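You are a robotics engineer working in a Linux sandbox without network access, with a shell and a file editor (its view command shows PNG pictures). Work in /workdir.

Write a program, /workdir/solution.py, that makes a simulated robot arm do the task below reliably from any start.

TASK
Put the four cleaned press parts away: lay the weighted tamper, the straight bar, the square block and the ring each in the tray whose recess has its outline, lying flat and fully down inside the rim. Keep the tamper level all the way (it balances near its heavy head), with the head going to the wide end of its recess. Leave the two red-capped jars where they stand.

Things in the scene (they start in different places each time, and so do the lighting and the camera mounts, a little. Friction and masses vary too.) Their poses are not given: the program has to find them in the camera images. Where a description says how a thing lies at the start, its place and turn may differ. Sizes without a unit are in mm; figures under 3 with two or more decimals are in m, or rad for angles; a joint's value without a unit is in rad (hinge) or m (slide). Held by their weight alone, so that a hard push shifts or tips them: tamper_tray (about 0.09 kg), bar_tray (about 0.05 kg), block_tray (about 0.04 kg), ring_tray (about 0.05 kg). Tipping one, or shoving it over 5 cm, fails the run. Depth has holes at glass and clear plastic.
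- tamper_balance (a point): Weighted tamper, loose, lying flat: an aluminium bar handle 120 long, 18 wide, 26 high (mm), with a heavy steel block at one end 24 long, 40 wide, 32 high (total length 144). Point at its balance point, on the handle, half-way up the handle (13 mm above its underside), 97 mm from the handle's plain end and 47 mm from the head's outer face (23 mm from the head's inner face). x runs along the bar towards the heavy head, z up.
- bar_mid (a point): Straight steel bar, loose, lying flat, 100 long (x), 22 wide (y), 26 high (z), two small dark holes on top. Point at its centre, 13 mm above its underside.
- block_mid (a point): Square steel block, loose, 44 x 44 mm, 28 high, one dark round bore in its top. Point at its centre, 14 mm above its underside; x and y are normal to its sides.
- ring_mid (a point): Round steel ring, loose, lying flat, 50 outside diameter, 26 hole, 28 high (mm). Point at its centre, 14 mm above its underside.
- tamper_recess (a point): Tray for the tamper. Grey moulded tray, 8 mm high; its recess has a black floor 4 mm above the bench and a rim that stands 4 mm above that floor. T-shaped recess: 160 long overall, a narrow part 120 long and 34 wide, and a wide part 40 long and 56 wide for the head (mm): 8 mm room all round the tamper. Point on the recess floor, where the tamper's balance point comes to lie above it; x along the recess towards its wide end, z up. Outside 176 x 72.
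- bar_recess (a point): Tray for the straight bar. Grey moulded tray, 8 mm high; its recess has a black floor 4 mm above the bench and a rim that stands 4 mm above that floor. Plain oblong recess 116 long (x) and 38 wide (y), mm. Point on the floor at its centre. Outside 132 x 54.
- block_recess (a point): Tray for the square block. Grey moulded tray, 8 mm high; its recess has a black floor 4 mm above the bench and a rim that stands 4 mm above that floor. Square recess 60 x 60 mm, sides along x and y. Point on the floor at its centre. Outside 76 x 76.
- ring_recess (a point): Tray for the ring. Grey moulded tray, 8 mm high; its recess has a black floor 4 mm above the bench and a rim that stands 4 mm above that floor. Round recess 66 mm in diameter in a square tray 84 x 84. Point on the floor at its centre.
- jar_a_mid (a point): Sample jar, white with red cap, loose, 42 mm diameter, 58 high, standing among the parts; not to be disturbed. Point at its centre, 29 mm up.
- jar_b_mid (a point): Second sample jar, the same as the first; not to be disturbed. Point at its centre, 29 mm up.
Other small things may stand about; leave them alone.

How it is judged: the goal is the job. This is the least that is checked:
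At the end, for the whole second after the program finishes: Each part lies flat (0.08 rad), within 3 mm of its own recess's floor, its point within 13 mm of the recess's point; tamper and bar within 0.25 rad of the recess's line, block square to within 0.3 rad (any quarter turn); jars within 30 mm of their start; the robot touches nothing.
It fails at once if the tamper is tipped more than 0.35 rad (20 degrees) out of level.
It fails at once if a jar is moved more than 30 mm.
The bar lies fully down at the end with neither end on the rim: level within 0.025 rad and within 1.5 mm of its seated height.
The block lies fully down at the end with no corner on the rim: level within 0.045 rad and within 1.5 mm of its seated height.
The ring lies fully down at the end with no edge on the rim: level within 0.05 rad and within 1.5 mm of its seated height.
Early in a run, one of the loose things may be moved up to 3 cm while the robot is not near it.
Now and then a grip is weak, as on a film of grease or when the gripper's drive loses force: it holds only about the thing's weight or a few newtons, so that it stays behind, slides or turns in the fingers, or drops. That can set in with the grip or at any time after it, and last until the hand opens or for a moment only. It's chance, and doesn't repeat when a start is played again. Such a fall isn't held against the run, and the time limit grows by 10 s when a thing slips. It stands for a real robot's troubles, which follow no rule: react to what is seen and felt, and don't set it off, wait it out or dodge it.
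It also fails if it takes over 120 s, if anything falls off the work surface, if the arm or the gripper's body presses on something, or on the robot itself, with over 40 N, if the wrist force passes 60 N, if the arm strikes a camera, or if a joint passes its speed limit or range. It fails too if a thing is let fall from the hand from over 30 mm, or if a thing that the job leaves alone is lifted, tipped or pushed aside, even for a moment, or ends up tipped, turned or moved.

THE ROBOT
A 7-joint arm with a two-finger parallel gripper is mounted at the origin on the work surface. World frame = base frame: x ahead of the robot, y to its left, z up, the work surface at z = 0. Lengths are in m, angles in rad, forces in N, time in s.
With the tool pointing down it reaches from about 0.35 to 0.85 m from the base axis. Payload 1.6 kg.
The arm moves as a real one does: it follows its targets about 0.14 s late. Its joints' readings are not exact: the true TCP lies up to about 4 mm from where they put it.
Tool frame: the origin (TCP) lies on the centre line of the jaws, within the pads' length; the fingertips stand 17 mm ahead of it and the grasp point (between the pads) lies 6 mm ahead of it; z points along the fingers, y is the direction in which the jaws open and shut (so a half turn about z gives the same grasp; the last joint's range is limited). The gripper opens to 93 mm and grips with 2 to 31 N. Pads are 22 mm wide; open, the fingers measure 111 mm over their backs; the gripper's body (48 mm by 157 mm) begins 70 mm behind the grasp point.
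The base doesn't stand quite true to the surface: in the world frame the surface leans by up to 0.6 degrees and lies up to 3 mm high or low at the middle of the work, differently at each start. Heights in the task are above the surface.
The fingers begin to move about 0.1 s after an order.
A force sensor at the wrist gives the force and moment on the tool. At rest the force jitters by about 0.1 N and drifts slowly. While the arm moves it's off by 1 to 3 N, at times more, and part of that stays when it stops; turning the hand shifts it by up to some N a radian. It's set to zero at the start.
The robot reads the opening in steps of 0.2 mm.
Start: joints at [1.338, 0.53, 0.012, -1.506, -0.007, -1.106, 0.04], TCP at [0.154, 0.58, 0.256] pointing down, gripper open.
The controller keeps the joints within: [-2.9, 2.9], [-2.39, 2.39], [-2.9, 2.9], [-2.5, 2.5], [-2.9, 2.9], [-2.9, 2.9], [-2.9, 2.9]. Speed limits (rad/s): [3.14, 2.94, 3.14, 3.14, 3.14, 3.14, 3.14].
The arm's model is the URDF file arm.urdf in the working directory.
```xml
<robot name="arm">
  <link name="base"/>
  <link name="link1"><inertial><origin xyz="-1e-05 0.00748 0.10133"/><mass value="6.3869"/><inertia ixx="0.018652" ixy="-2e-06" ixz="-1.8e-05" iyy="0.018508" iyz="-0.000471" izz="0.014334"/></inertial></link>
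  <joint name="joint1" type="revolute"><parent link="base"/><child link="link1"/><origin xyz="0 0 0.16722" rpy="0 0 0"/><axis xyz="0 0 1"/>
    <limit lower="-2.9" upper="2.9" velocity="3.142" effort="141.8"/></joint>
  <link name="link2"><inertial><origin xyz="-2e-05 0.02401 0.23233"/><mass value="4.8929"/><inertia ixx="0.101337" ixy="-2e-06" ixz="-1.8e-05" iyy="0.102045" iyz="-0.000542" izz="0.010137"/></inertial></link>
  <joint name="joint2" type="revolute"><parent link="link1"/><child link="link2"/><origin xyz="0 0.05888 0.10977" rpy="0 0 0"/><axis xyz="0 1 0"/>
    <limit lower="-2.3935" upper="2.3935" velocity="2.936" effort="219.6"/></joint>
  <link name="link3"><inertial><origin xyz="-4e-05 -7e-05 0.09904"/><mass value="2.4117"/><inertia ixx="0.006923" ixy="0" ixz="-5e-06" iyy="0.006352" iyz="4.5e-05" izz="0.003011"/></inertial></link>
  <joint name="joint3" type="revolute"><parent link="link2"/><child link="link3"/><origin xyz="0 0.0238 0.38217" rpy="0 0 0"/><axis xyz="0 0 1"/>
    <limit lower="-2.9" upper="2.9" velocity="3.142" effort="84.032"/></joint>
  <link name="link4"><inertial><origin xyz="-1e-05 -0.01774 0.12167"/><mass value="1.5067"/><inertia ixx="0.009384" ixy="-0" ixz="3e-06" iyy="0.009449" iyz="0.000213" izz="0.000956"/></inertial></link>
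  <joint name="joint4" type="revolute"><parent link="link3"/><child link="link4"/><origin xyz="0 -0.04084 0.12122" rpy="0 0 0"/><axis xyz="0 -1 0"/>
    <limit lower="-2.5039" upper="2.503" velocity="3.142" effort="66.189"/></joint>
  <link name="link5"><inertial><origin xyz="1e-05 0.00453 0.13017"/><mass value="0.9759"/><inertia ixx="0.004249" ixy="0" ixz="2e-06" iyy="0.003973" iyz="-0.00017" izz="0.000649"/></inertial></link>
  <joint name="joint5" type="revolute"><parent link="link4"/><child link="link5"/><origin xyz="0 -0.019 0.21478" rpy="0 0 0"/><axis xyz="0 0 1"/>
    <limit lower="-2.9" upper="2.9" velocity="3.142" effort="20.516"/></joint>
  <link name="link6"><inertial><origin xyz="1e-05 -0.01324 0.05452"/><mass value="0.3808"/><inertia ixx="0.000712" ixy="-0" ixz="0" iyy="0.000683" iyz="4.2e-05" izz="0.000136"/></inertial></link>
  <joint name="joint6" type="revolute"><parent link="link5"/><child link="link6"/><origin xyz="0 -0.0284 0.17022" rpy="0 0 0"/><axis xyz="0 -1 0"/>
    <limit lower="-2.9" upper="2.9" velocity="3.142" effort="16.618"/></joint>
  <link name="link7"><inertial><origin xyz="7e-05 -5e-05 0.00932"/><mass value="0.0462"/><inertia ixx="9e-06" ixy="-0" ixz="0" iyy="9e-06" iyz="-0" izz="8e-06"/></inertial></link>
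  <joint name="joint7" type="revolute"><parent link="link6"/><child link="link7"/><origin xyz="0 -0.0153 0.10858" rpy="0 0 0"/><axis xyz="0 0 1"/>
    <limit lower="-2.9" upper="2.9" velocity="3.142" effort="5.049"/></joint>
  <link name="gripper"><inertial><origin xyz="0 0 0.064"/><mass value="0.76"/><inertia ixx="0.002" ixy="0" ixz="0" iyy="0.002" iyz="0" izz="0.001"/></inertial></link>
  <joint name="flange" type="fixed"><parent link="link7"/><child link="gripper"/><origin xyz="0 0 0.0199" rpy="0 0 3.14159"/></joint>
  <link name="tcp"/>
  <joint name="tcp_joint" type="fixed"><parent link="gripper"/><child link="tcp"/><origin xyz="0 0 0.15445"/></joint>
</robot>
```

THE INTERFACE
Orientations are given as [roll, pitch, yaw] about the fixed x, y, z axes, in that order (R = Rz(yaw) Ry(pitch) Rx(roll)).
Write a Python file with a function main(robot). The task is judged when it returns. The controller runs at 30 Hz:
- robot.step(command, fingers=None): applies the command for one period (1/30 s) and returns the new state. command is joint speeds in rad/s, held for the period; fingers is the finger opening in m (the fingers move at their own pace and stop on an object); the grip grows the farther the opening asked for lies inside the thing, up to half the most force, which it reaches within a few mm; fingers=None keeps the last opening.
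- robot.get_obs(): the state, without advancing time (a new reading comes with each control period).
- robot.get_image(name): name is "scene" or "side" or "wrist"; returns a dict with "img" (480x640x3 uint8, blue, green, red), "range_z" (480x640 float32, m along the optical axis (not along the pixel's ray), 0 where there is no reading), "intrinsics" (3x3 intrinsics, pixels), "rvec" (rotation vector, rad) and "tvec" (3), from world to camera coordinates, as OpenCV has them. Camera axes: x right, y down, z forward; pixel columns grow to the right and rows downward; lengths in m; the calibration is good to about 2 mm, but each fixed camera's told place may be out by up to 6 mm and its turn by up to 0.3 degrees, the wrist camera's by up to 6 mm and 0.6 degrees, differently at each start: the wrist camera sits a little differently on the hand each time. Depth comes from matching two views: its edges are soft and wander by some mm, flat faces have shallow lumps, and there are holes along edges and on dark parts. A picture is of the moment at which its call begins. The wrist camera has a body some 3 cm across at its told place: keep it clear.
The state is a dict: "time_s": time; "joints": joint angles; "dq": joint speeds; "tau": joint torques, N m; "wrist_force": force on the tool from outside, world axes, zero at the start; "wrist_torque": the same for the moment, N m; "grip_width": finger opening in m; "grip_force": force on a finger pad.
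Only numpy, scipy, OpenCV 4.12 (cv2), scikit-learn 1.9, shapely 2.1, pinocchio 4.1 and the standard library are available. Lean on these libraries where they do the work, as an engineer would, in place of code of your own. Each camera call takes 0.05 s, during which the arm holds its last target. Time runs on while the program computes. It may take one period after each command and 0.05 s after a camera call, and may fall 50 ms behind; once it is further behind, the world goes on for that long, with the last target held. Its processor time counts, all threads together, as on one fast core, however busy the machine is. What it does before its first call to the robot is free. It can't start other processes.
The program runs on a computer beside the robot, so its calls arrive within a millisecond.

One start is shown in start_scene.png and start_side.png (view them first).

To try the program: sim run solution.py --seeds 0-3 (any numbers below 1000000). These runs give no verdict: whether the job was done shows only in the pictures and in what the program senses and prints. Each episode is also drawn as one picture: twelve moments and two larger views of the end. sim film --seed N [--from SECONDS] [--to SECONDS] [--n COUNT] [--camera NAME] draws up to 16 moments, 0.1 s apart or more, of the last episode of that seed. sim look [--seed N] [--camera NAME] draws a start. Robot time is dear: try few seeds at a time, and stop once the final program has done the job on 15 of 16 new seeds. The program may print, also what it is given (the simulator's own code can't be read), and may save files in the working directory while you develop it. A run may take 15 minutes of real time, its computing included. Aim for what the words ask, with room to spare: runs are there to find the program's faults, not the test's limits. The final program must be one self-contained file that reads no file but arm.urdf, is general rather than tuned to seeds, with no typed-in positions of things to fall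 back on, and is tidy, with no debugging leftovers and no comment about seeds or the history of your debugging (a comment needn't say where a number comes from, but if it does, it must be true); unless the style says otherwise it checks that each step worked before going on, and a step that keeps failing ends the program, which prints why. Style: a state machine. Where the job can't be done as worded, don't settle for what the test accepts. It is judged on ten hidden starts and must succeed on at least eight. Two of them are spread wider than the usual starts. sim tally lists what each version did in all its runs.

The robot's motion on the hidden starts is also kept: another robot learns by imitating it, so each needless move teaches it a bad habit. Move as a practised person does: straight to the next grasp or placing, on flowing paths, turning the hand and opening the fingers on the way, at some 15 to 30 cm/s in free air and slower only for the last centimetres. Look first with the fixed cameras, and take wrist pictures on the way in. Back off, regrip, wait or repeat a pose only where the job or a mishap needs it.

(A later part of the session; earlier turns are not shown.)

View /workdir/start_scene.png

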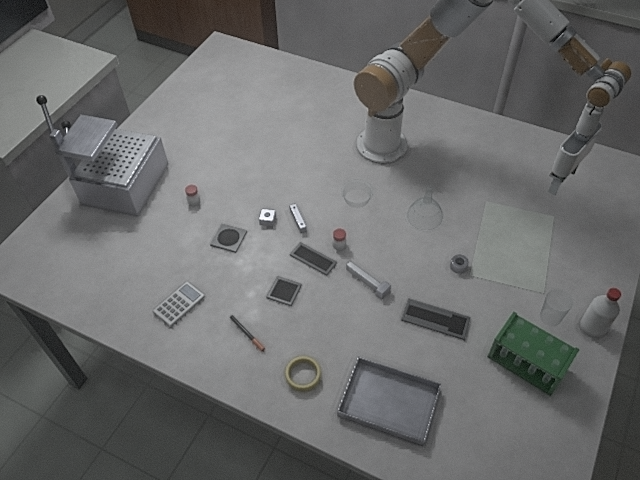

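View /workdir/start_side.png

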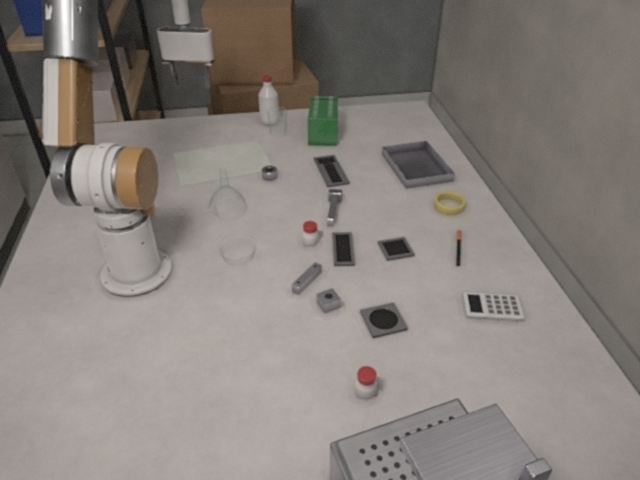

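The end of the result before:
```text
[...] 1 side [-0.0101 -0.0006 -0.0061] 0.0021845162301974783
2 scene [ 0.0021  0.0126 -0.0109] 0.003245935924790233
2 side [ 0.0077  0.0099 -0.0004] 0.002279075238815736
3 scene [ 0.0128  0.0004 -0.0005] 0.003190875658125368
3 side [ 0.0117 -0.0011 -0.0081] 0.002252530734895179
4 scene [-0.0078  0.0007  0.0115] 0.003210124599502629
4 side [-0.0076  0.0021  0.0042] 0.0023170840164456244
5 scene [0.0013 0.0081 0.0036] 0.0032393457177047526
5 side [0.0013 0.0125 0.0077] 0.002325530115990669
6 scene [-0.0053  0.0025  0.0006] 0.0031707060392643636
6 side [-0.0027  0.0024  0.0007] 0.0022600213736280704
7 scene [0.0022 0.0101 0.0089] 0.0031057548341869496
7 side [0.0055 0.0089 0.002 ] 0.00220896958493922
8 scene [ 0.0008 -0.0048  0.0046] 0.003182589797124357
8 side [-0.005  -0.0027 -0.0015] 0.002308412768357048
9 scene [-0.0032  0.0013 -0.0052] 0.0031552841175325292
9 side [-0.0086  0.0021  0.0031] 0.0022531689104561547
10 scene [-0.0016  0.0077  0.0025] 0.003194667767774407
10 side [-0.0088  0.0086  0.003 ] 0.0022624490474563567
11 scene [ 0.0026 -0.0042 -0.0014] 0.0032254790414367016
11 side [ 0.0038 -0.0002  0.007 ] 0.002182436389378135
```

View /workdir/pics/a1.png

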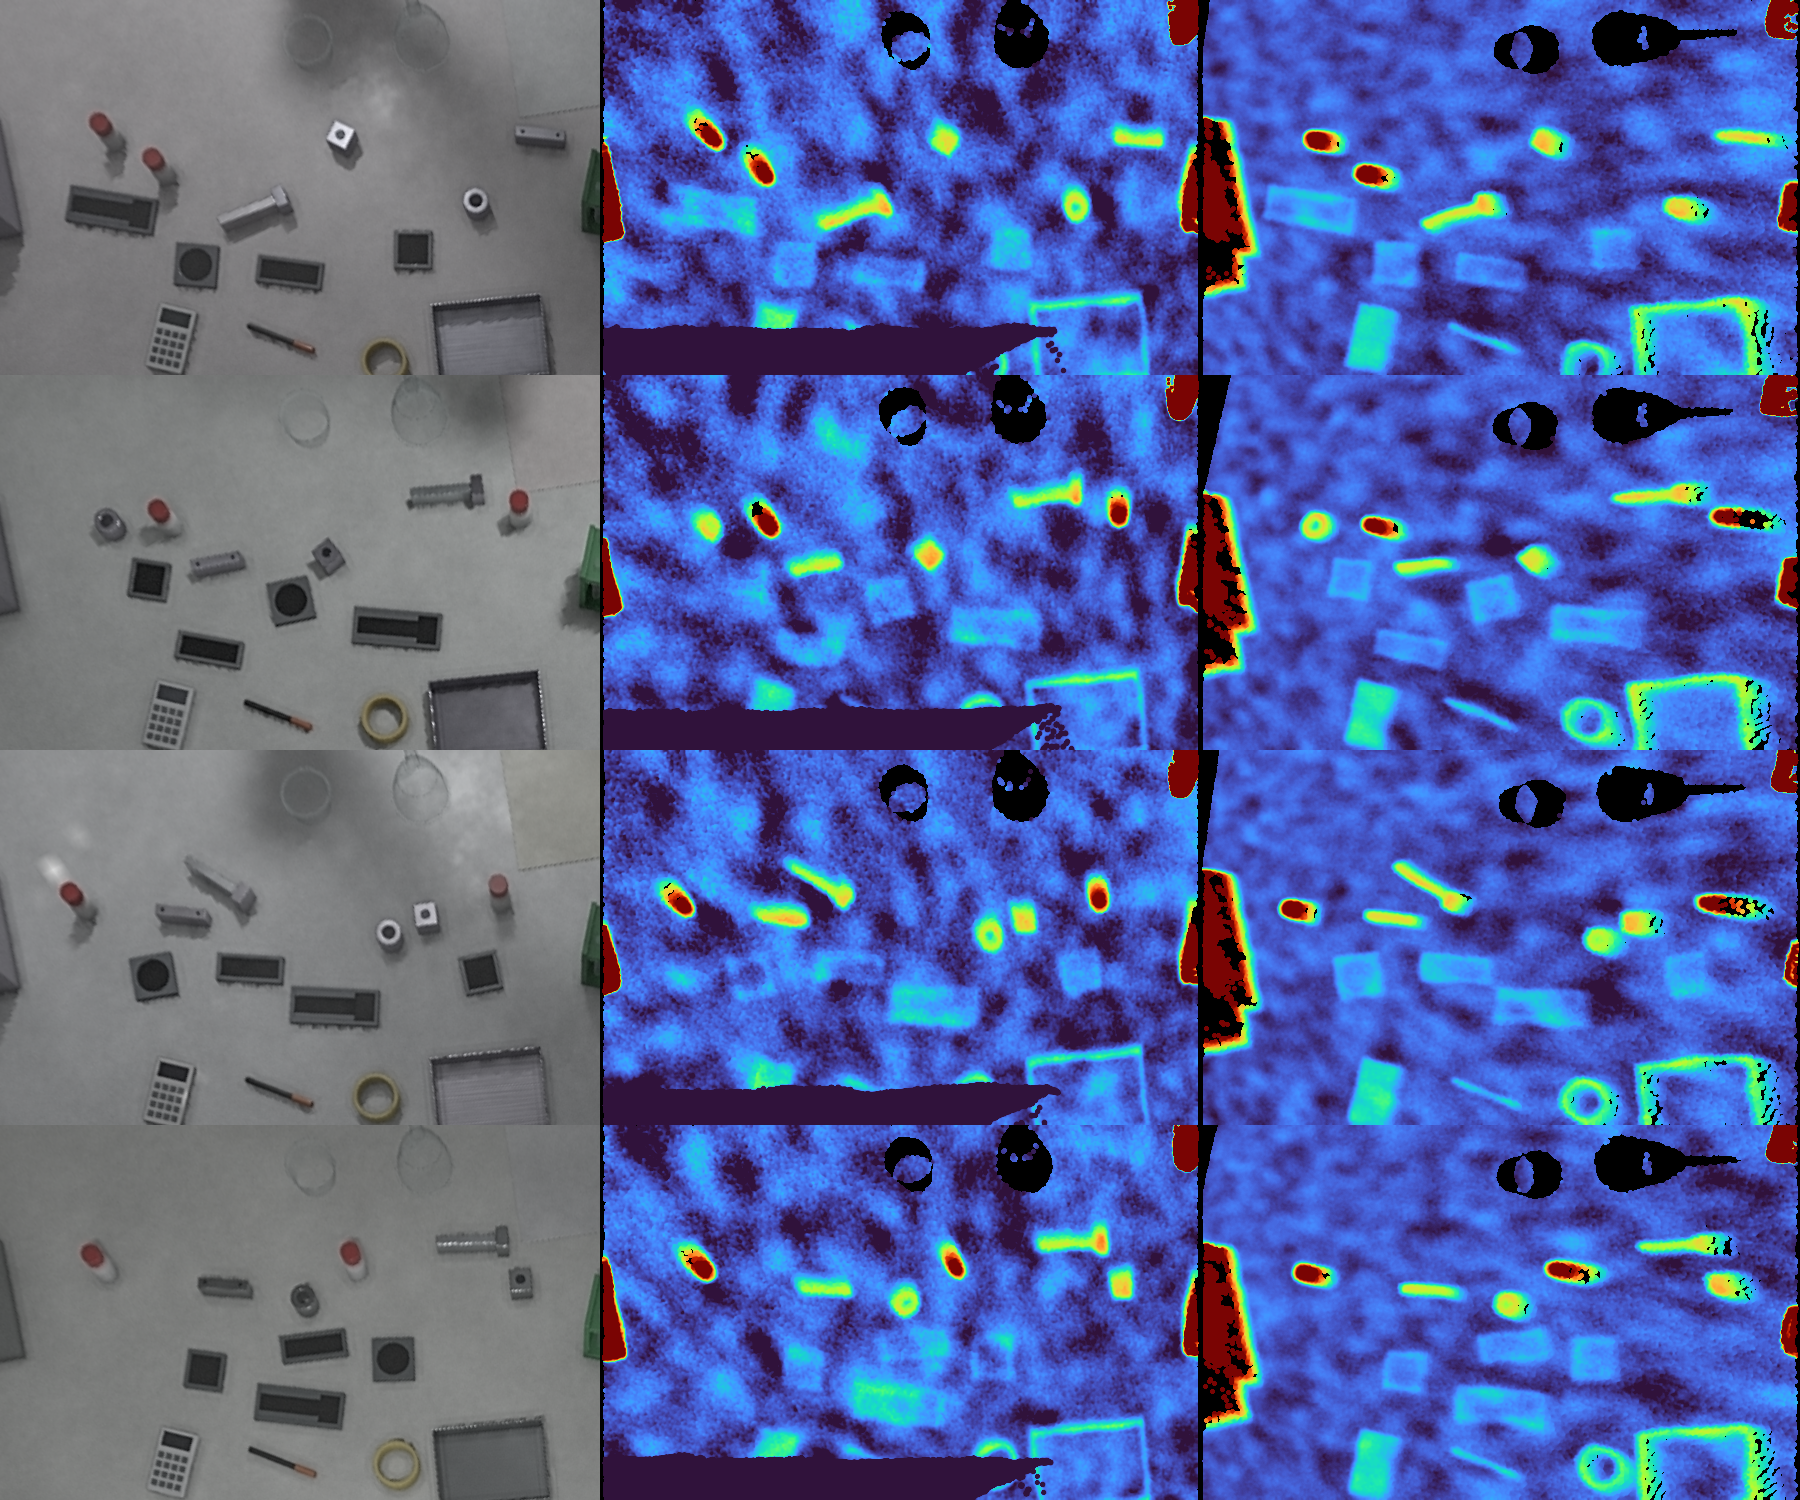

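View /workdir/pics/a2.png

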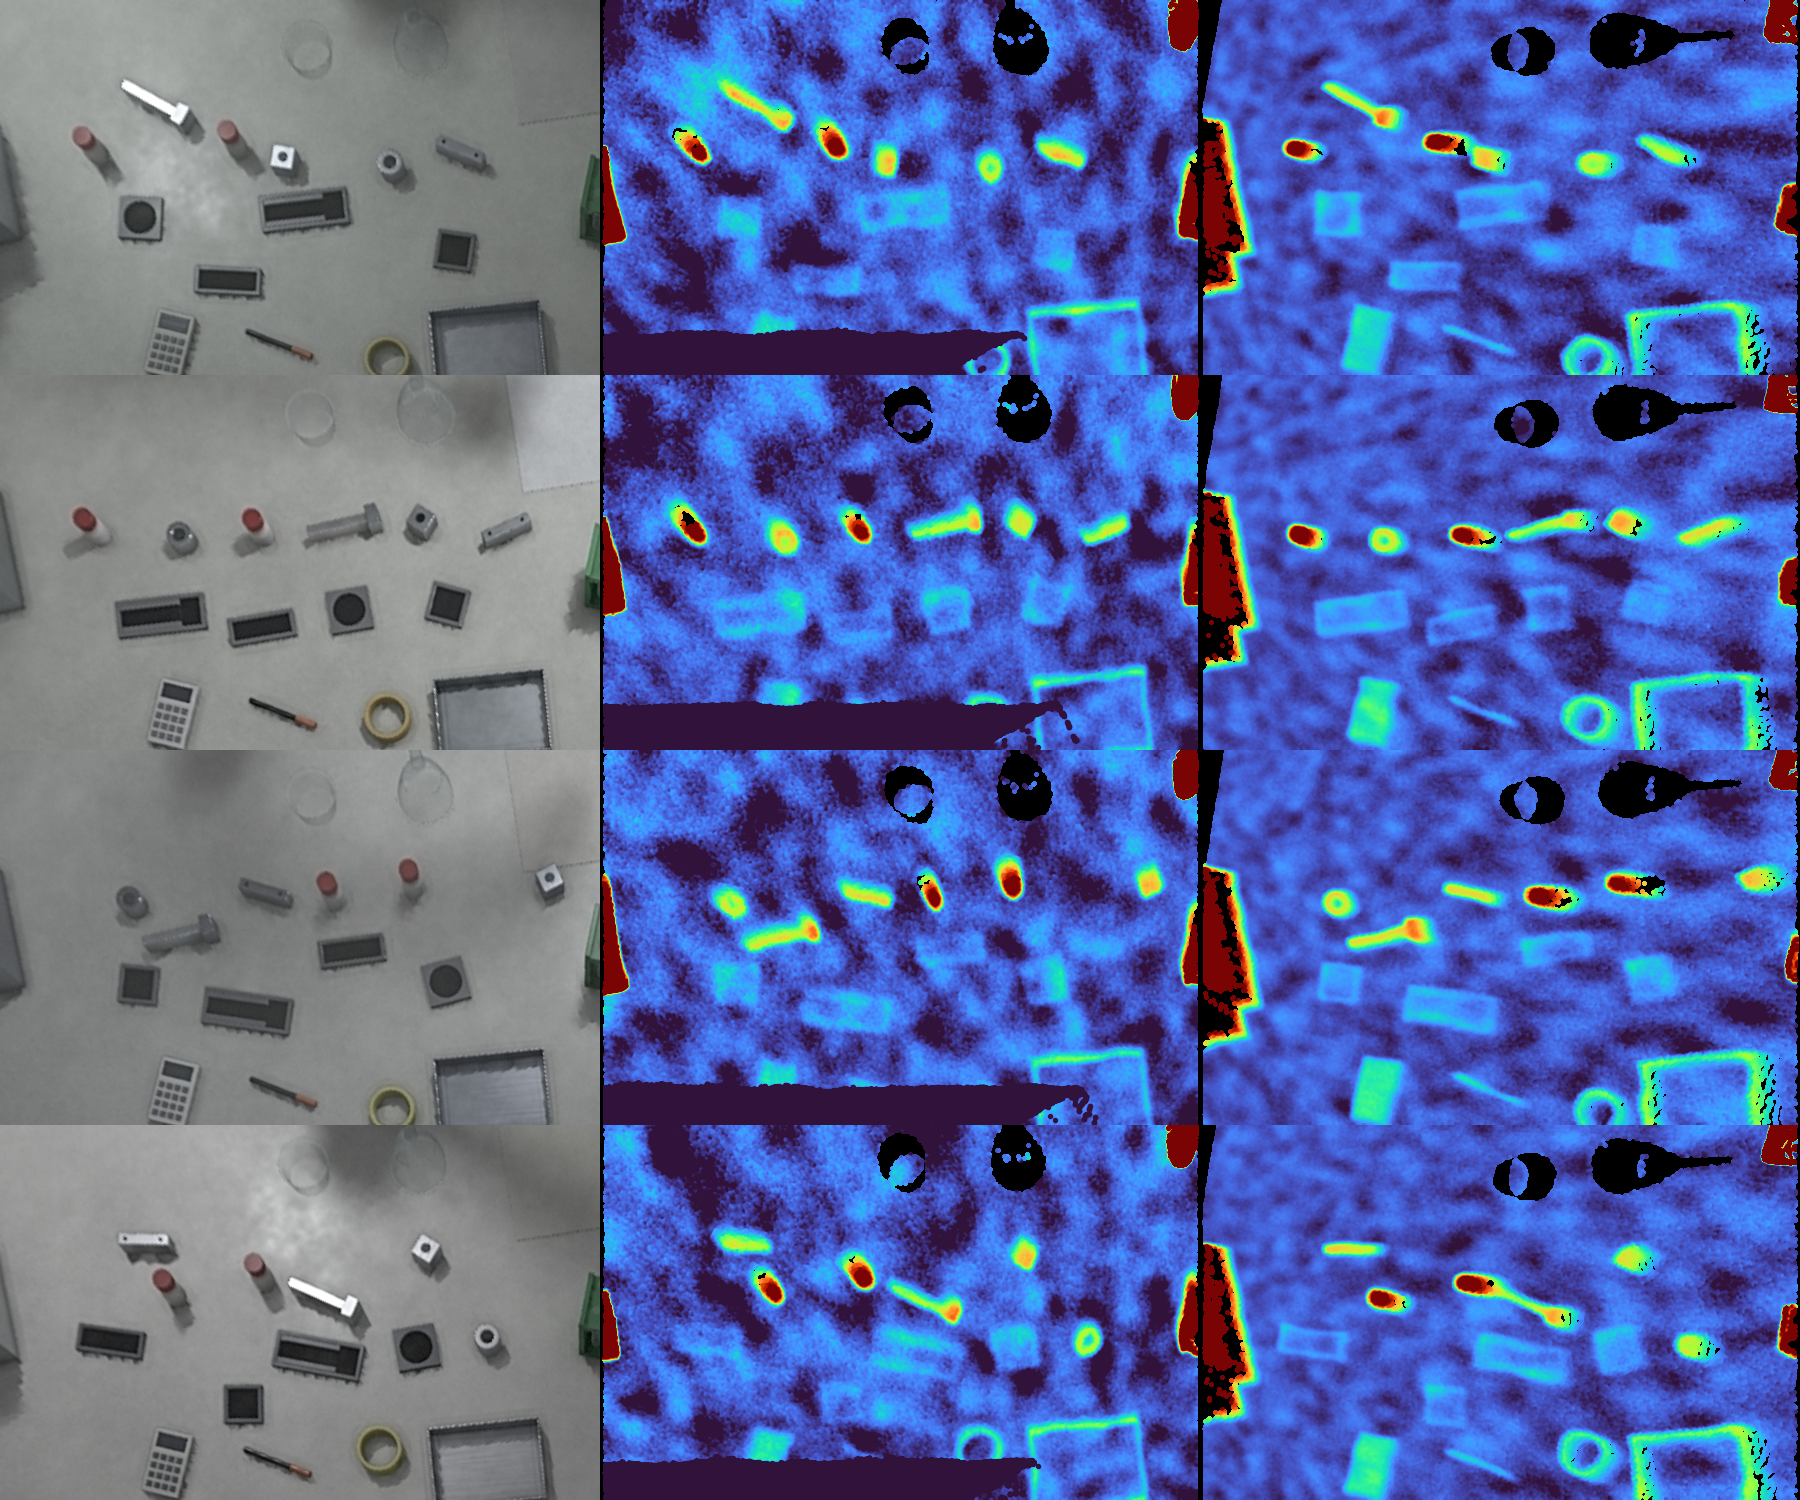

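```bash
cd /workdir; cat > dev/probe.py <<'E'
import pickle, numpy as np, pinocchio as pin
m=pin.buildModelFromUrdf('arm.urdf');dd=m.createData();F=m.getFrameId('tcp')
def fk(q):
    pin.framesForwardKinematics(m,dd,q);return dd.oMf[F].copy()
def ik(q,p):
    q=q.copy();c,s=np.cos(p[3]),np.sin(p[3]);R=np.array([[c,s,0],[s,-c,0],[0,0,-1]]);I=[0,1,3,4,5,6]
    for _ in range(3):
        T=fk(q);e=np.r_[p[:3]-T.translation,pin.log3(R@T.rotation.T)]
        J=pin.computeFrameJacobian(m,dd,q,F,pin.LOCAL_WORLD_ALIGNED);q[I]+=np.linalg.solve(J[:,I],e)
    return q
def main(robot):
    o=robot.get_obs();q=o['joints'].copy();T=fk(q);p=np.r_[T.translation,np.arctan2(T.rotation[1,0],T.rotation[0,0])]
    log=[];ims=[]
    def pic(): o=robot.get_obs();ims.append((o,robot.get_image('wrist')))
    def go(g,Tm,f=None,every=0):
        nonlocal p,q
        a=p.copy();n=int(Tm*30)
        for i in range(1,n+1):
            s=i/n;s=s**3*(10-15*s+6*s*s);p=a+(np.array(g)-a)*s;qn=ik(q,p);o=robot.step((qn-q)*30,f);q=qn;log.append((p.copy(),q.copy(),o))
            if every and i%every==0:pic()
    pic()
    go([.46,.40,.14,1.57],2,.06,30)
    go([.48,-.234,.10,1.57],4,.093,20)
    go([.476,-.234,.07,1.57],.7,.08);go(p,.4);pic()
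    go([.476,-.234,.027,1.57],.8);go(p,.3);pic();go(p,1,.0);pic()
    go([.476,-.234,.07,1.57],.7);go(p,.6);pic()
    go([.6,-.234,.07,1.57],1,None,15);go([.476,-.234,.07,1.57],1);go([.476,-.234,.033,1.57],.7);go([.476,-.234,.025,1.57],1.2);go(p,.6,.08)
    go([.476,-.234,.1,1.57],.7)
    pickle.dump((log,ims),open('data/probe.pkl','wb'))
E
sim run dev/probe.py --seeds 9
cat > dev/v3.py <<'E'
import pickle,numpy as np,cv2,sys
sys.path.insert(0,'dev');from probe import fk
np.set_printoptions(precision=4,suppress=True,linewidth=170)
log,ims=pickle.load(open('data/probe.pkl','rb'));T=[]
for o,im in ims:
    K=im['intrinsics'];R=cv2.Rodrigues(np.array(im['rvec']))[0];t=np.array(im['tvec']).ravel()
    v,u=np.mgrid[:480,:640];z=im['range_z']
    P=(np.stack([(u-K[0,2])/K[0,0]*z,(v-K[1,2])/K[1,1]*z,z],-1)-t)@R
    c=cv2.applyColorMap((np.clip((P[...,2]+.01)/.06,0,1)*255).astype('u1'),cv2.COLORMAP_TURBO);c[z==0]=0
    T.append(np.hstack([im['img'],c]));M=fk(o['joints']);print(o['time_s'],M.rotation.T@(-R.T@t-M.translation),o['grip_width'],z[z>0].min())
cv2.imwrite('pics/a.png',np.vstack([np.hstack([T[i],T[j]]) for i,j in ((2,4),(5,6),(9,10),(12,14))]))
for p,q,o in log[170::3]:print('%.2f'%o['time_s'],p[:3],(fk(o['joints']).translation-p[:3])*1e3,o['wrist_force'].round(1),o['wrist_torque'].round(2),round(o['grip_width'],4),round(o['grip_force'],1))
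E
python3 dev/v3.py
```

View /workdir/pics/a.png

```text
seed 9: ran (17.75 s)
  peaks (forces smoothed over 0.04 s; joint_speed as a share of its limit): {'wrist_N': 20.13, 'joint_speed': 0.25}
seed 9 drawn, picture: /workdir/pics/film_13_9.png
1 run
0.0 [ 0.0787 -0.0134 -0.135 ] 0.093288 0.06366041
1.05 [ 0.0787 -0.0134 -0.1351] 0.06006 0.06360948
2.1 [ 0.0787 -0.0134 -0.1351] 0.06006 0.063861065
2.8167 [ 0.0787 -0.0134 -0.1351] 0.092976 0.06345392
3.5333 [ 0.0787 -0.0134 -0.1351] 0.092976 0.06299915
4.25 [ 0.0787 -0.0134 -0.1351] 0.092976 0.063403994
4.9667 [ 0.0787 -0.0134 -0.1351] 0.092976 0.063760124
5.6833 [ 0.0787 -0.0134 -0.1351] 0.092976 0.06363637
6.4 [ 0.0787 -0.0134 -0.1351] 0.092976 0.063353986
7.55 [ 0.0787 -0.0134 -0.1351] 0.080028 0.06394329
8.7 [ 0.0787 -0.0134 -0.1351] 0.080028 0.063462995
9.75 [ 0.0787 -0.0134 -0.1351] 0.048672 0.06373443
11.1 [ 0.0787 -0.0134 -0.1351] 0.048672 0.063782066
11.65 [ 0.0787 -0.0134 -0.1351] 0.048672 0.063634075
12.2 [ 0.0787 -0.0134 -0.1351] 0.048672 0.063687675
6.10 [ 0.4799 -0.2316  0.1002] [0.4454 4.507  0.9582] [ 0.2  0.  -0.3] [-0.02 -0.   -0.  ] 0.093 0.0
6.20 [ 0.48   -0.2333  0.1   ] [0.3534 2.5345 0.6613] [-0.1  0.2 -0.7] [-0.01 -0.   -0.  ] 0.093 0.0
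6.30 [ 0.48   -0.2339  0.1   ] [0.3511 1.1073 0.5676] [ 0.  -0.1 -0.2] [-0.02 -0.01  0.  ] 0.093 0.0
6.40 [ 0.48  -0.234  0.1  ] [0.4136 0.2691 0.5974] [-0.   0.1 -0.3] [-0.   -0.01  0.01] 0.093 0.0
6.55 [ 0.4799 -0.234   0.0993] [ 0.5508 -0.0075  1.3392] [-0.  0.  0.] [-0.01 -0.   -0.  ] 0.093 0.0
6.65 [ 0.4794 -0.234   0.0957] [ 1.0721 -0.0761  4.6506] [-0.4  0.6 -0.1] [-0.    0.01  0.  ] 0.0824 0.0
6.75 [ 0.4785 -0.234   0.089 ] [ 2.7489 -0.5924  9.1206] [ 0.2  0.  -0.3] [-0.01 -0.02 -0.01] 0.0803 0.0
6.85 [ 0.4775 -0.234   0.081 ] [ 2.7327 -0.5081 11.0374] [0.2 0.  0.1] [-0. -0. -0.] 0.08 0.0
6.95 [ 0.4766 -0.234   0.0743] [ 1.7909 -0.2169  9.4296] [ 0.  -0.1  0. ] [-0.01  0.   -0.  ] 0.08 0.0
7.05 [ 0.4761 -0.234   0.0707] [ 0.7619 -0.0252  5.3857] [ 0.1  0.3 -0.3] [-0.01 -0.01 -0.  ] 0.08 0.0
7.15 [ 0.476 -0.234  0.07 ] [0.0545 0.0292 1.3682] [ 0.1 -0.4 -0.7] [-0. -0. -0.] 0.08 0.0
7.25 [ 0.476 -0.234  0.07 ] [ 0.1317 -0.0916  0.199 ] [-0.2 -0.2 -0.5] [-0. -0.  0.] 0.08 0.0
7.35 [ 0.476 -0.234  0.07 ] [ 0.421  -0.2264  0.2803] [-0.3  0.3  0. ] [-0.01 -0.    0.  ] 0.08 0.0
7.45 [ 0.476 -0.234  0.07 ] [ 0.5517 -0.2855  0.4878] [-0.1  0.1  0.1] [-0.   -0.01 -0.  ] 0.08 0.0
7.55 [ 0.476 -0.234  0.07 ] [ 0.5985 -0.3036  0.614 ] [-0.1  0.1 -0.2] [-0.01 -0.   -0.  ] 0.08 0.0
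7.70 [ 0.476  -0.234   0.0693] [ 0.4889 -0.2541  1.277 ] [-0.  -0.  -0.2] [-0.    0.    0.01] 0.08 0.0
7.80 [ 0.476  -0.234   0.0655] [ 0.7359 -0.3686  4.9261] [-0.1  0.2 -0.2] [-0.01 -0.    0.  ] 0.08 0.0
7.90 [ 0.476  -0.234   0.0582] [ 1.1949 -0.5878 10.1126] [0.1 0.3 0. ] [-0.   -0.01  0.  ] 0.08 0.0
8.00 [ 0.476  -0.234   0.0485] [ 1.1543 -0.5685 13.2893] [0.  0.2 0.2] [-0.01 -0.01 -0.  ] 0.08 0.0
8.10 [ 0.476  -0.234   0.0388] [ 0.6438 -0.3375 13.1075] [-0.2 -0.2 -0.1] [-0.01 -0.   -0.  ] 0.08 0.0
8.20 [ 0.476  -0.234   0.0315] [ 0.0713 -0.0784  9.9797] [ 0.6 -0.5 -0.7] [-0.01 -0.   -0.01] 0.08 0.0
8.30 [ 0.476  -0.234   0.0277] [-0.2709  0.0793  5.2897] [ 0.2 -0.1 -0.3] [-0.   -0.01 -0.  ] 0.08 0.0
8.40 [ 0.476 -0.234  0.027] [-0.2599  0.0725  1.2994] [-0.1  0.2 -0.7] [-0.01 -0.   -0.01] 0.08 0.0
8.50 [ 0.476 -0.234  0.027] [ 0.1499 -0.1164  0.3215] [-0.2  0.2  0.1] [-0.01 -0.   -0.01] 0.08 0.0
8.60 [ 0.476 -0.234  0.027] [ 0.4068 -0.2815  0.453 ] [-0.1  0.1 -0. ] [-0.   -0.01 -0.  ] 0.08 0.0
8.70 [ 0.476 -0.234  0.027] [ 0.5245 -0.361   0.6435] [-0.3  0.2 -0.2] [-0.01 -0.01 -0.  ] 0.08 0.0
8.85 [ 0.476 -0.234  0.027] [ 0.552  -0.3738  0.6906] [-0.   0.2 -0. ] [-0.01  0.    0.  ] 0.08 0.0
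8.95 [ 0.476 -0.234  0.027] [ 0.8159 -0.5143  0.7012] [ 0.1 -0.3 -0.2] [-0.04 -0.06 -0.  ] 0.0615 0.1
9.05 [ 0.476 -0.234  0.027] [ 0.5815 -0.5133  0.7049] [0.2 0.2 1.2] [ 0.05 -0.16  0.01] 0.0487 15.5
9.15 [ 0.476 -0.234  0.027] [ 0.5849 -0.5078  0.7078] [0.1 0.2 0.8] [ 0.   -0.11  0.  ] 0.0487 15.5
9.25 [ 0.476 -0.234  0.027] [ 0.5841 -0.5084  0.7071] [-0.   0.2  1. ] [ 0.   -0.1  -0.01] 0.0487 15.5
9.35 [ 0.476 -0.234  0.027] [ 0.5864 -0.5074  0.7076] [0.  0.3 1. ] [-0.  -0.1  0. ] 0.0487 15.5
9.45 [ 0.476 -0.234  0.027] [ 0.5822 -0.5114  0.7086] [0.  0.1 0.9] [-0.01 -0.12  0.  ] 0.0487 15.5
9.55 [ 0.476 -0.234  0.027] [ 0.5825 -0.5113  0.7095] [0.4 0.2 0.7] [-0.03 -0.15  0.  ] 0.0487 15.5
9.65 [ 0.476 -0.234  0.027] [ 0.5822 -0.5088  0.71  ] [ 0.5 -0.1  0.4] [-0.03 -0.17  0.  ] 0.0487 15.5
9.75 [ 0.476 -0.234  0.027] [ 0.5831 -0.5082  0.7109] [ 0.6 -0.2  0.5] [-0.05 -0.2  -0.  ] 0.0487 15.5
9.90 [ 0.476 -0.234  0.028] [ 0.5276 -0.4869 -0.289 ] [ 0.7 -0.2  1. ] [-0.05 -0.21 -0.  ] 0.0487 15.5
10.00 [ 0.476  -0.234   0.0332] [-0.1003 -0.2094 -5.3827] [-0.2  0.3 -3.5] [ 0.01 -0.    0.  ] 0.0487 15.5
10.10 [ 0.476  -0.234   0.0428] [ -1.2678   0.2538 -12.1538] [-0.4 -0.2 -3.5] [ 0.01 -0.01 -0.  ] 0.0487 15.5
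10.20 [ 0.476  -0.234   0.0542] [ -1.8394   0.4997 -15.2647] [-0.3  0.2 -3.4] [ 0.02  0.02 -0.01] 0.0487 15.5
10.30 [ 0.476  -0.234   0.0638] [ -0.5107  -0.0662 -12.6012] [ 0.7 -0.4 -3.3] [ 0.   -0.01 -0.01] 0.0487 15.5
10.40 [ 0.476 -0.234  0.069] [ 0.811  -0.6384 -6.3134] [ 0.6  0.1 -3. ] [ 0.   -0.01 -0.  ] 0.0487 15.5
10.50 [ 0.476 -0.234  0.07 ] [ 1.1898 -0.7849 -0.4653] [-0.3 -0.  -2.7] [ 0.   -0.01 -0.  ] 0.0487 15.5
10.60 [ 0.476 -0.234  0.07 ] [ 0.7905 -0.5829  1.0682] [-0. -0. -3.] [ 0.01 -0.01 -0.  ] 0.0487 15.5
10.70 [ 0.476 -0.234  0.07 ] [ 0.3034 -0.3498  0.62  ] [-0.1  0.  -3.3] [ 0.01 -0.01 -0.  ] 0.0487 15.5
10.80 [ 0.476 -0.234  0.07 ] [ 0.0871 -0.2476  0.1948] [ 0.   0.  -3.3] [ 0.   -0.02  0.  ] 0.0487 15.5
10.90 [ 0.476 -0.234  0.07 ] [ 0.0696 -0.239   0.1368] [ 0. -0. -3.] [ 0.01 -0.01 -0.  ] 0.0487 15.5
11.00 [ 0.476 -0.234  0.07 ] [ 0.1752 -0.2867  0.1793] [ 0.1 -0.1 -3. ] [ 0.01 -0.01 -0.  ] 0.0487 15.5
11.10 [ 0.476 -0.234  0.07 ] [ 0.2129 -0.3028  0.1955] [ 0.  -0.1 -3.1] [ 0.   -0.01  0.  ] 0.0487 15.5
11.25 [ 0.4771 -0.234   0.07  ] [-0.8279 -0.3109  0.2014] [-0.   0.1 -3.2] [ 0.01 -0.    0.  ] 0.0487 15.5
11.35 [ 0.4832 -0.234   0.07  ] [-6.3065 -0.493   0.583 ] [-0.7 -0.1 -3.4] [ 0.01  0.04 -0.01] 0.0487 15.5
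11.45 [ 0.4962 -0.234   0.07  ] [-14.6612  -0.6786   1.3211] [-0.9 -0.4 -2.8] [0.01 0.07 0.  ] 0.0487 15.5
11.55 [ 0.5154 -0.234   0.07  ] [-22.3976  -0.7608   1.5668] [-0.8 -0.5 -3. ] [ 0.01  0.06 -0.  ] 0.0487 15.5
11.65 [ 0.538 -0.234  0.07 ] [-27.6181  -0.7661   1.3895] [-1.6 -0.8 -3.9] [ 0.01  0.05 -0.  ] 0.0487 15.5
11.80 [ 0.5606 -0.234   0.07  ] [-22.0387  -0.715    0.339 ] [-0.1  0.8 -3.3] [ 0.   -0.04 -0.  ] 0.0487 15.5
11.90 [ 0.5798 -0.234   0.07  ] [-25.2298  -0.1339   0.4858] [-0.9 -0.  -2.9] [ 0.02  0.06 -0.  ] 0.0487 15.5
12.00 [ 0.5928 -0.234   0.07  ] [-17.6593  -0.5379   0.855 ] [ 0.9 -0.3 -1.5] [-0.   -0.08  0.  ] 0.0487 15.5
12.10 [ 0.5989 -0.234   0.07  ] [-8.6378 -0.4101  0.056 ] [ 0.3  0.6 -3.4] [ 0.   -0.09 -0.  ] 0.0487 15.5
12.20 [ 0.6   -0.234  0.07 ] [-1.9375 -0.1335 -0.63  ] [ 0.5 -0.3 -3.3] [ 0.   -0.08 -0.  ] 0.0487 15.5
12.35 [ 0.5989 -0.234   0.07  ] [ 0.8229  0.0257 -0.0573] [-0.  -0.1 -2.9] [-0.  0. -0.] 0.0487 15.5
12.45 [ 0.5928 -0.234   0.07  ] [6.9157 0.0401 0.7056] [ 0.1  0.1 -2.9] [-0.01 -0.04 -0.  ] 0.0487 15.5
12.55 [ 0.5798 -0.234   0.07  ] [16.1298  0.3186  0.675 ] [ 0.8 -0.4 -2.8] [ 0.02 -0.1   0.  ] 0.0487 15.5
12.65 [ 0.5606 -0.234   0.07  ] [23.6493  0.4888  0.1391] [ 0.8  0.1 -3.3] [ 0.01 -0.07  0.  ] 0.0487 15.5
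12.75 [ 0.538 -0.234  0.07 ] [28.8987  0.4356  0.2222] [ 0.6 -0.5 -4.1] [ 0.01 -0.06  0.  ] 0.0487 15.5
12.85 [ 0.5154 -0.234   0.07  ] [30.0183  0.3704  0.6756] [ 0.2 -0.1 -3.1] [-0.   -0.02  0.  ] 0.0487 15.5
12.95 [ 0.4962 -0.234   0.07  ] [26.4335  0.3606  1.1816] [-0.7 -0.  -3.1] [ 0.    0.02 -0.  ] 0.0487 15.5
13.05 [ 0.4832 -0.234   0.07  ] [19.1214  0.3774  1.604 ] [-0.9  0.3 -2.7] [ 0.    0.05 -0.  ] 0.0487 15.5
13.15 [ 0.4771 -0.234   0.07  ] [10.2019  0.3894  1.8682] [-1.6 -0.2 -2.7] [0.01 0.07 0.  ] 0.0487 15.5
13.25 [ 0.476 -0.234  0.07 ] [3.2808 0.2015 1.8541] [-0.7 -0.7 -3.1] [0.01 0.07 0.  ] 0.0487 15.5
13.35 [ 0.476  -0.234   0.0691] [ 1.3485 -0.1502  2.1993] [-0.4 -0.1 -3.2] [ 0.01  0.02 -0.  ] 0.0487 15.5
13.45 [ 0.476  -0.234   0.0646] [ 1.6409 -0.3849  5.8775] [-0.   0.  -2.8] [0.   0.   0.01] 0.0487 15.5
13.55 [ 0.476  -0.234   0.0564] [ 1.7352 -0.4528 10.7278] [-0.   0.4 -2.4] [-0.   -0.01  0.  ] 0.0487 15.5
13.65 [ 0.476  -0.234   0.0466] [ 1.371  -0.3065 13.1082] [ 0.4 -0.  -2.7] [-0.   -0.    0.01] 0.0487 15.5
13.75 [ 0.476  -0.234   0.0384] [ 0.6658 -0.0826 11.3045] [ 0.3  0.3 -3.3] [ 0. -0. -0.] 0.0487 15.5
13.85 [ 0.476  -0.234   0.0339] [-0.0606  0.1137  6.3253] [ 0.1 -0.  -3.6] [ 0.01 -0.    0.  ] 0.0487 15.5
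13.95 [ 0.476 -0.234  0.033] [-0.3796  0.1791  1.3484] [-0.2  0.  -3.1] [ 0.01  0.   -0.  ] 0.0487 15.5
14.05 [ 0.476 -0.234  0.033] [-0.0395 -0.0016  0.0065] [-0.2  0.  -3. ] [ 0.01 -0.    0.  ] 0.0487 15.5
14.15 [ 0.476  -0.234   0.0327] [ 0.3898 -0.1996  0.5498] [-0.2 -0.1 -2.8] [ 0.   -0.01  0.  ] 0.0487 15.5
14.25 [ 0.476  -0.234   0.0322] [ 0.6524 -0.3132  1.3158] [-0.1  0.  -3. ] [ 0. -0. -0.] 0.0487 15.5
14.35 [ 0.476  -0.234   0.0313] [ 0.8907 -0.4206  2.1544] [ 0.   0.  -3.1] [ 0. -0. -0.] 0.0487 15.5
14.45 [ 0.476  -0.234   0.0302] [ 0.9624 -0.4617  2.7078] [-0.  -0.2 -2.7] [ 0.01 -0.01  0.  ] 0.0487 15.5
14.55 [ 0.476 -0.234  0.029] [ 0.7784 -0.3763  2.605 ] [ 0.2  0.1 -2.7] [ 0. -0. -0.] 0.0487 15.5
14.65 [ 0.476  -0.234   0.0278] [ 0.5764 -0.2847  2.2676] [-0.1 -0.2 -2.9] [0. 0. 0.] 0.0487 15.5
14.75 [ 0.476  -0.234   0.0267] [ 0.4853 -0.243   1.9498] [-0.2 -0.2 -2.9] [-0.01 -0.01  0.  ] 0.0487 15.5
14.85 [ 0.476  -0.234   0.0258] [ 0.4909 -0.2662  1.8344] [-1.3  1.8 12.4] [ 0.27  0.05 -0.  ] 0.0487 15.5
14.95 [ 0.476  -0.234   0.0253] [ 0.592  -0.3887  2.3689] [-2.1  2.3 15.2] [0.37 0.22 0.01] 0.0487 15.5
15.05 [ 0.476 -0.234  0.025] [ 0.7439 -0.5544  2.6005] [-2.4  3.  18.3] [ 0.5   0.38 -0.01] 0.0487 15.5
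15.15 [ 0.476 -0.234  0.025] [ 0.7431 -0.5552  2.6364] [-2.9  3.5 19.5] [ 0.56  0.49 -0.01] 0.0487 15.5
15.25 [ 0.476 -0.234  0.025] [ 0.7459 -0.5547  2.6355] [-3.1  3.5 19.6] [ 0.58  0.52 -0.  ] 0.0487 15.5
15.35 [ 0.476 -0.234  0.025] [ 1.1847 -0.7357  1.5083] [-0.   0.  -0.2] [-0.01 -0.01 -0.  ] 0.0672 0.0
15.45 [ 0.476 -0.234  0.025] [ 0.7661 -0.5524  0.5751] [ 0.1  0.2 -0.4] [-0.01 -0.01  0.  ] 0.0785 0.0
15.55 [ 0.476 -0.234  0.025] [ 0.6541 -0.5018  0.3993] [-0.1  0.  -0.1] [-0.01 -0.01  0.  ] 0.0799 0.0
15.65 [ 0.476 -0.234  0.025] [ 0.5524 -0.4598  0.3659] [-0.3 -0.1  0.2] [-0.01 -0.01 -0.  ] 0.08 0.0
15.75 [ 0.476 -0.234  0.025] [ 0.4767 -0.4289  0.354 ] [ 0.  -0.1 -0.1] [-0. -0. -0.] 0.08 0.0
15.85 [ 0.476  -0.234   0.0267] [ 0.4074 -0.3952 -1.3981] [-0.1 -0.1  0.2] [-0.01 -0.01  0.  ] 0.08 0.0
15.95 [ 0.476  -0.234   0.0359] [-0.2897 -0.107  -9.9104] [-0.1  0.  -0.5] [-0.   -0.01  0.  ] 0.08 0.0
16.05 [ 0.476  -0.234   0.0526] [ -1.745    0.4996 -20.7927] [-0.6 -0.1 -0.5] [ 0. -0.  0.] 0.08 0.0
16.15 [ 0.476  -0.234   0.0724] [ -1.6273   0.4785 -25.7777] [-0.1  0.1 -0.5] [-0.01 -0.01  0.  ] 0.08 0.0
16.25 [ 0.476  -0.234   0.0891] [ -0.3861  -0.0916 -22.2756] [0.7 0.2 0.1] [-0.01 -0.01 -0.01] 0.08 0.0
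16.35 [ 0.476  -0.234   0.0983] [  0.6051  -0.5405 -12.4021] [ 0.1 -0.1  0. ] [-0.   -0.01  0.  ] 0.08 0.0
16.45 [ 0.476 -0.234  0.1  ] [ 1.2604 -0.8029 -1.8909] [0.1 0.9 0.4] [-0.   -0.01  0.  ] 0.08 0.0
```

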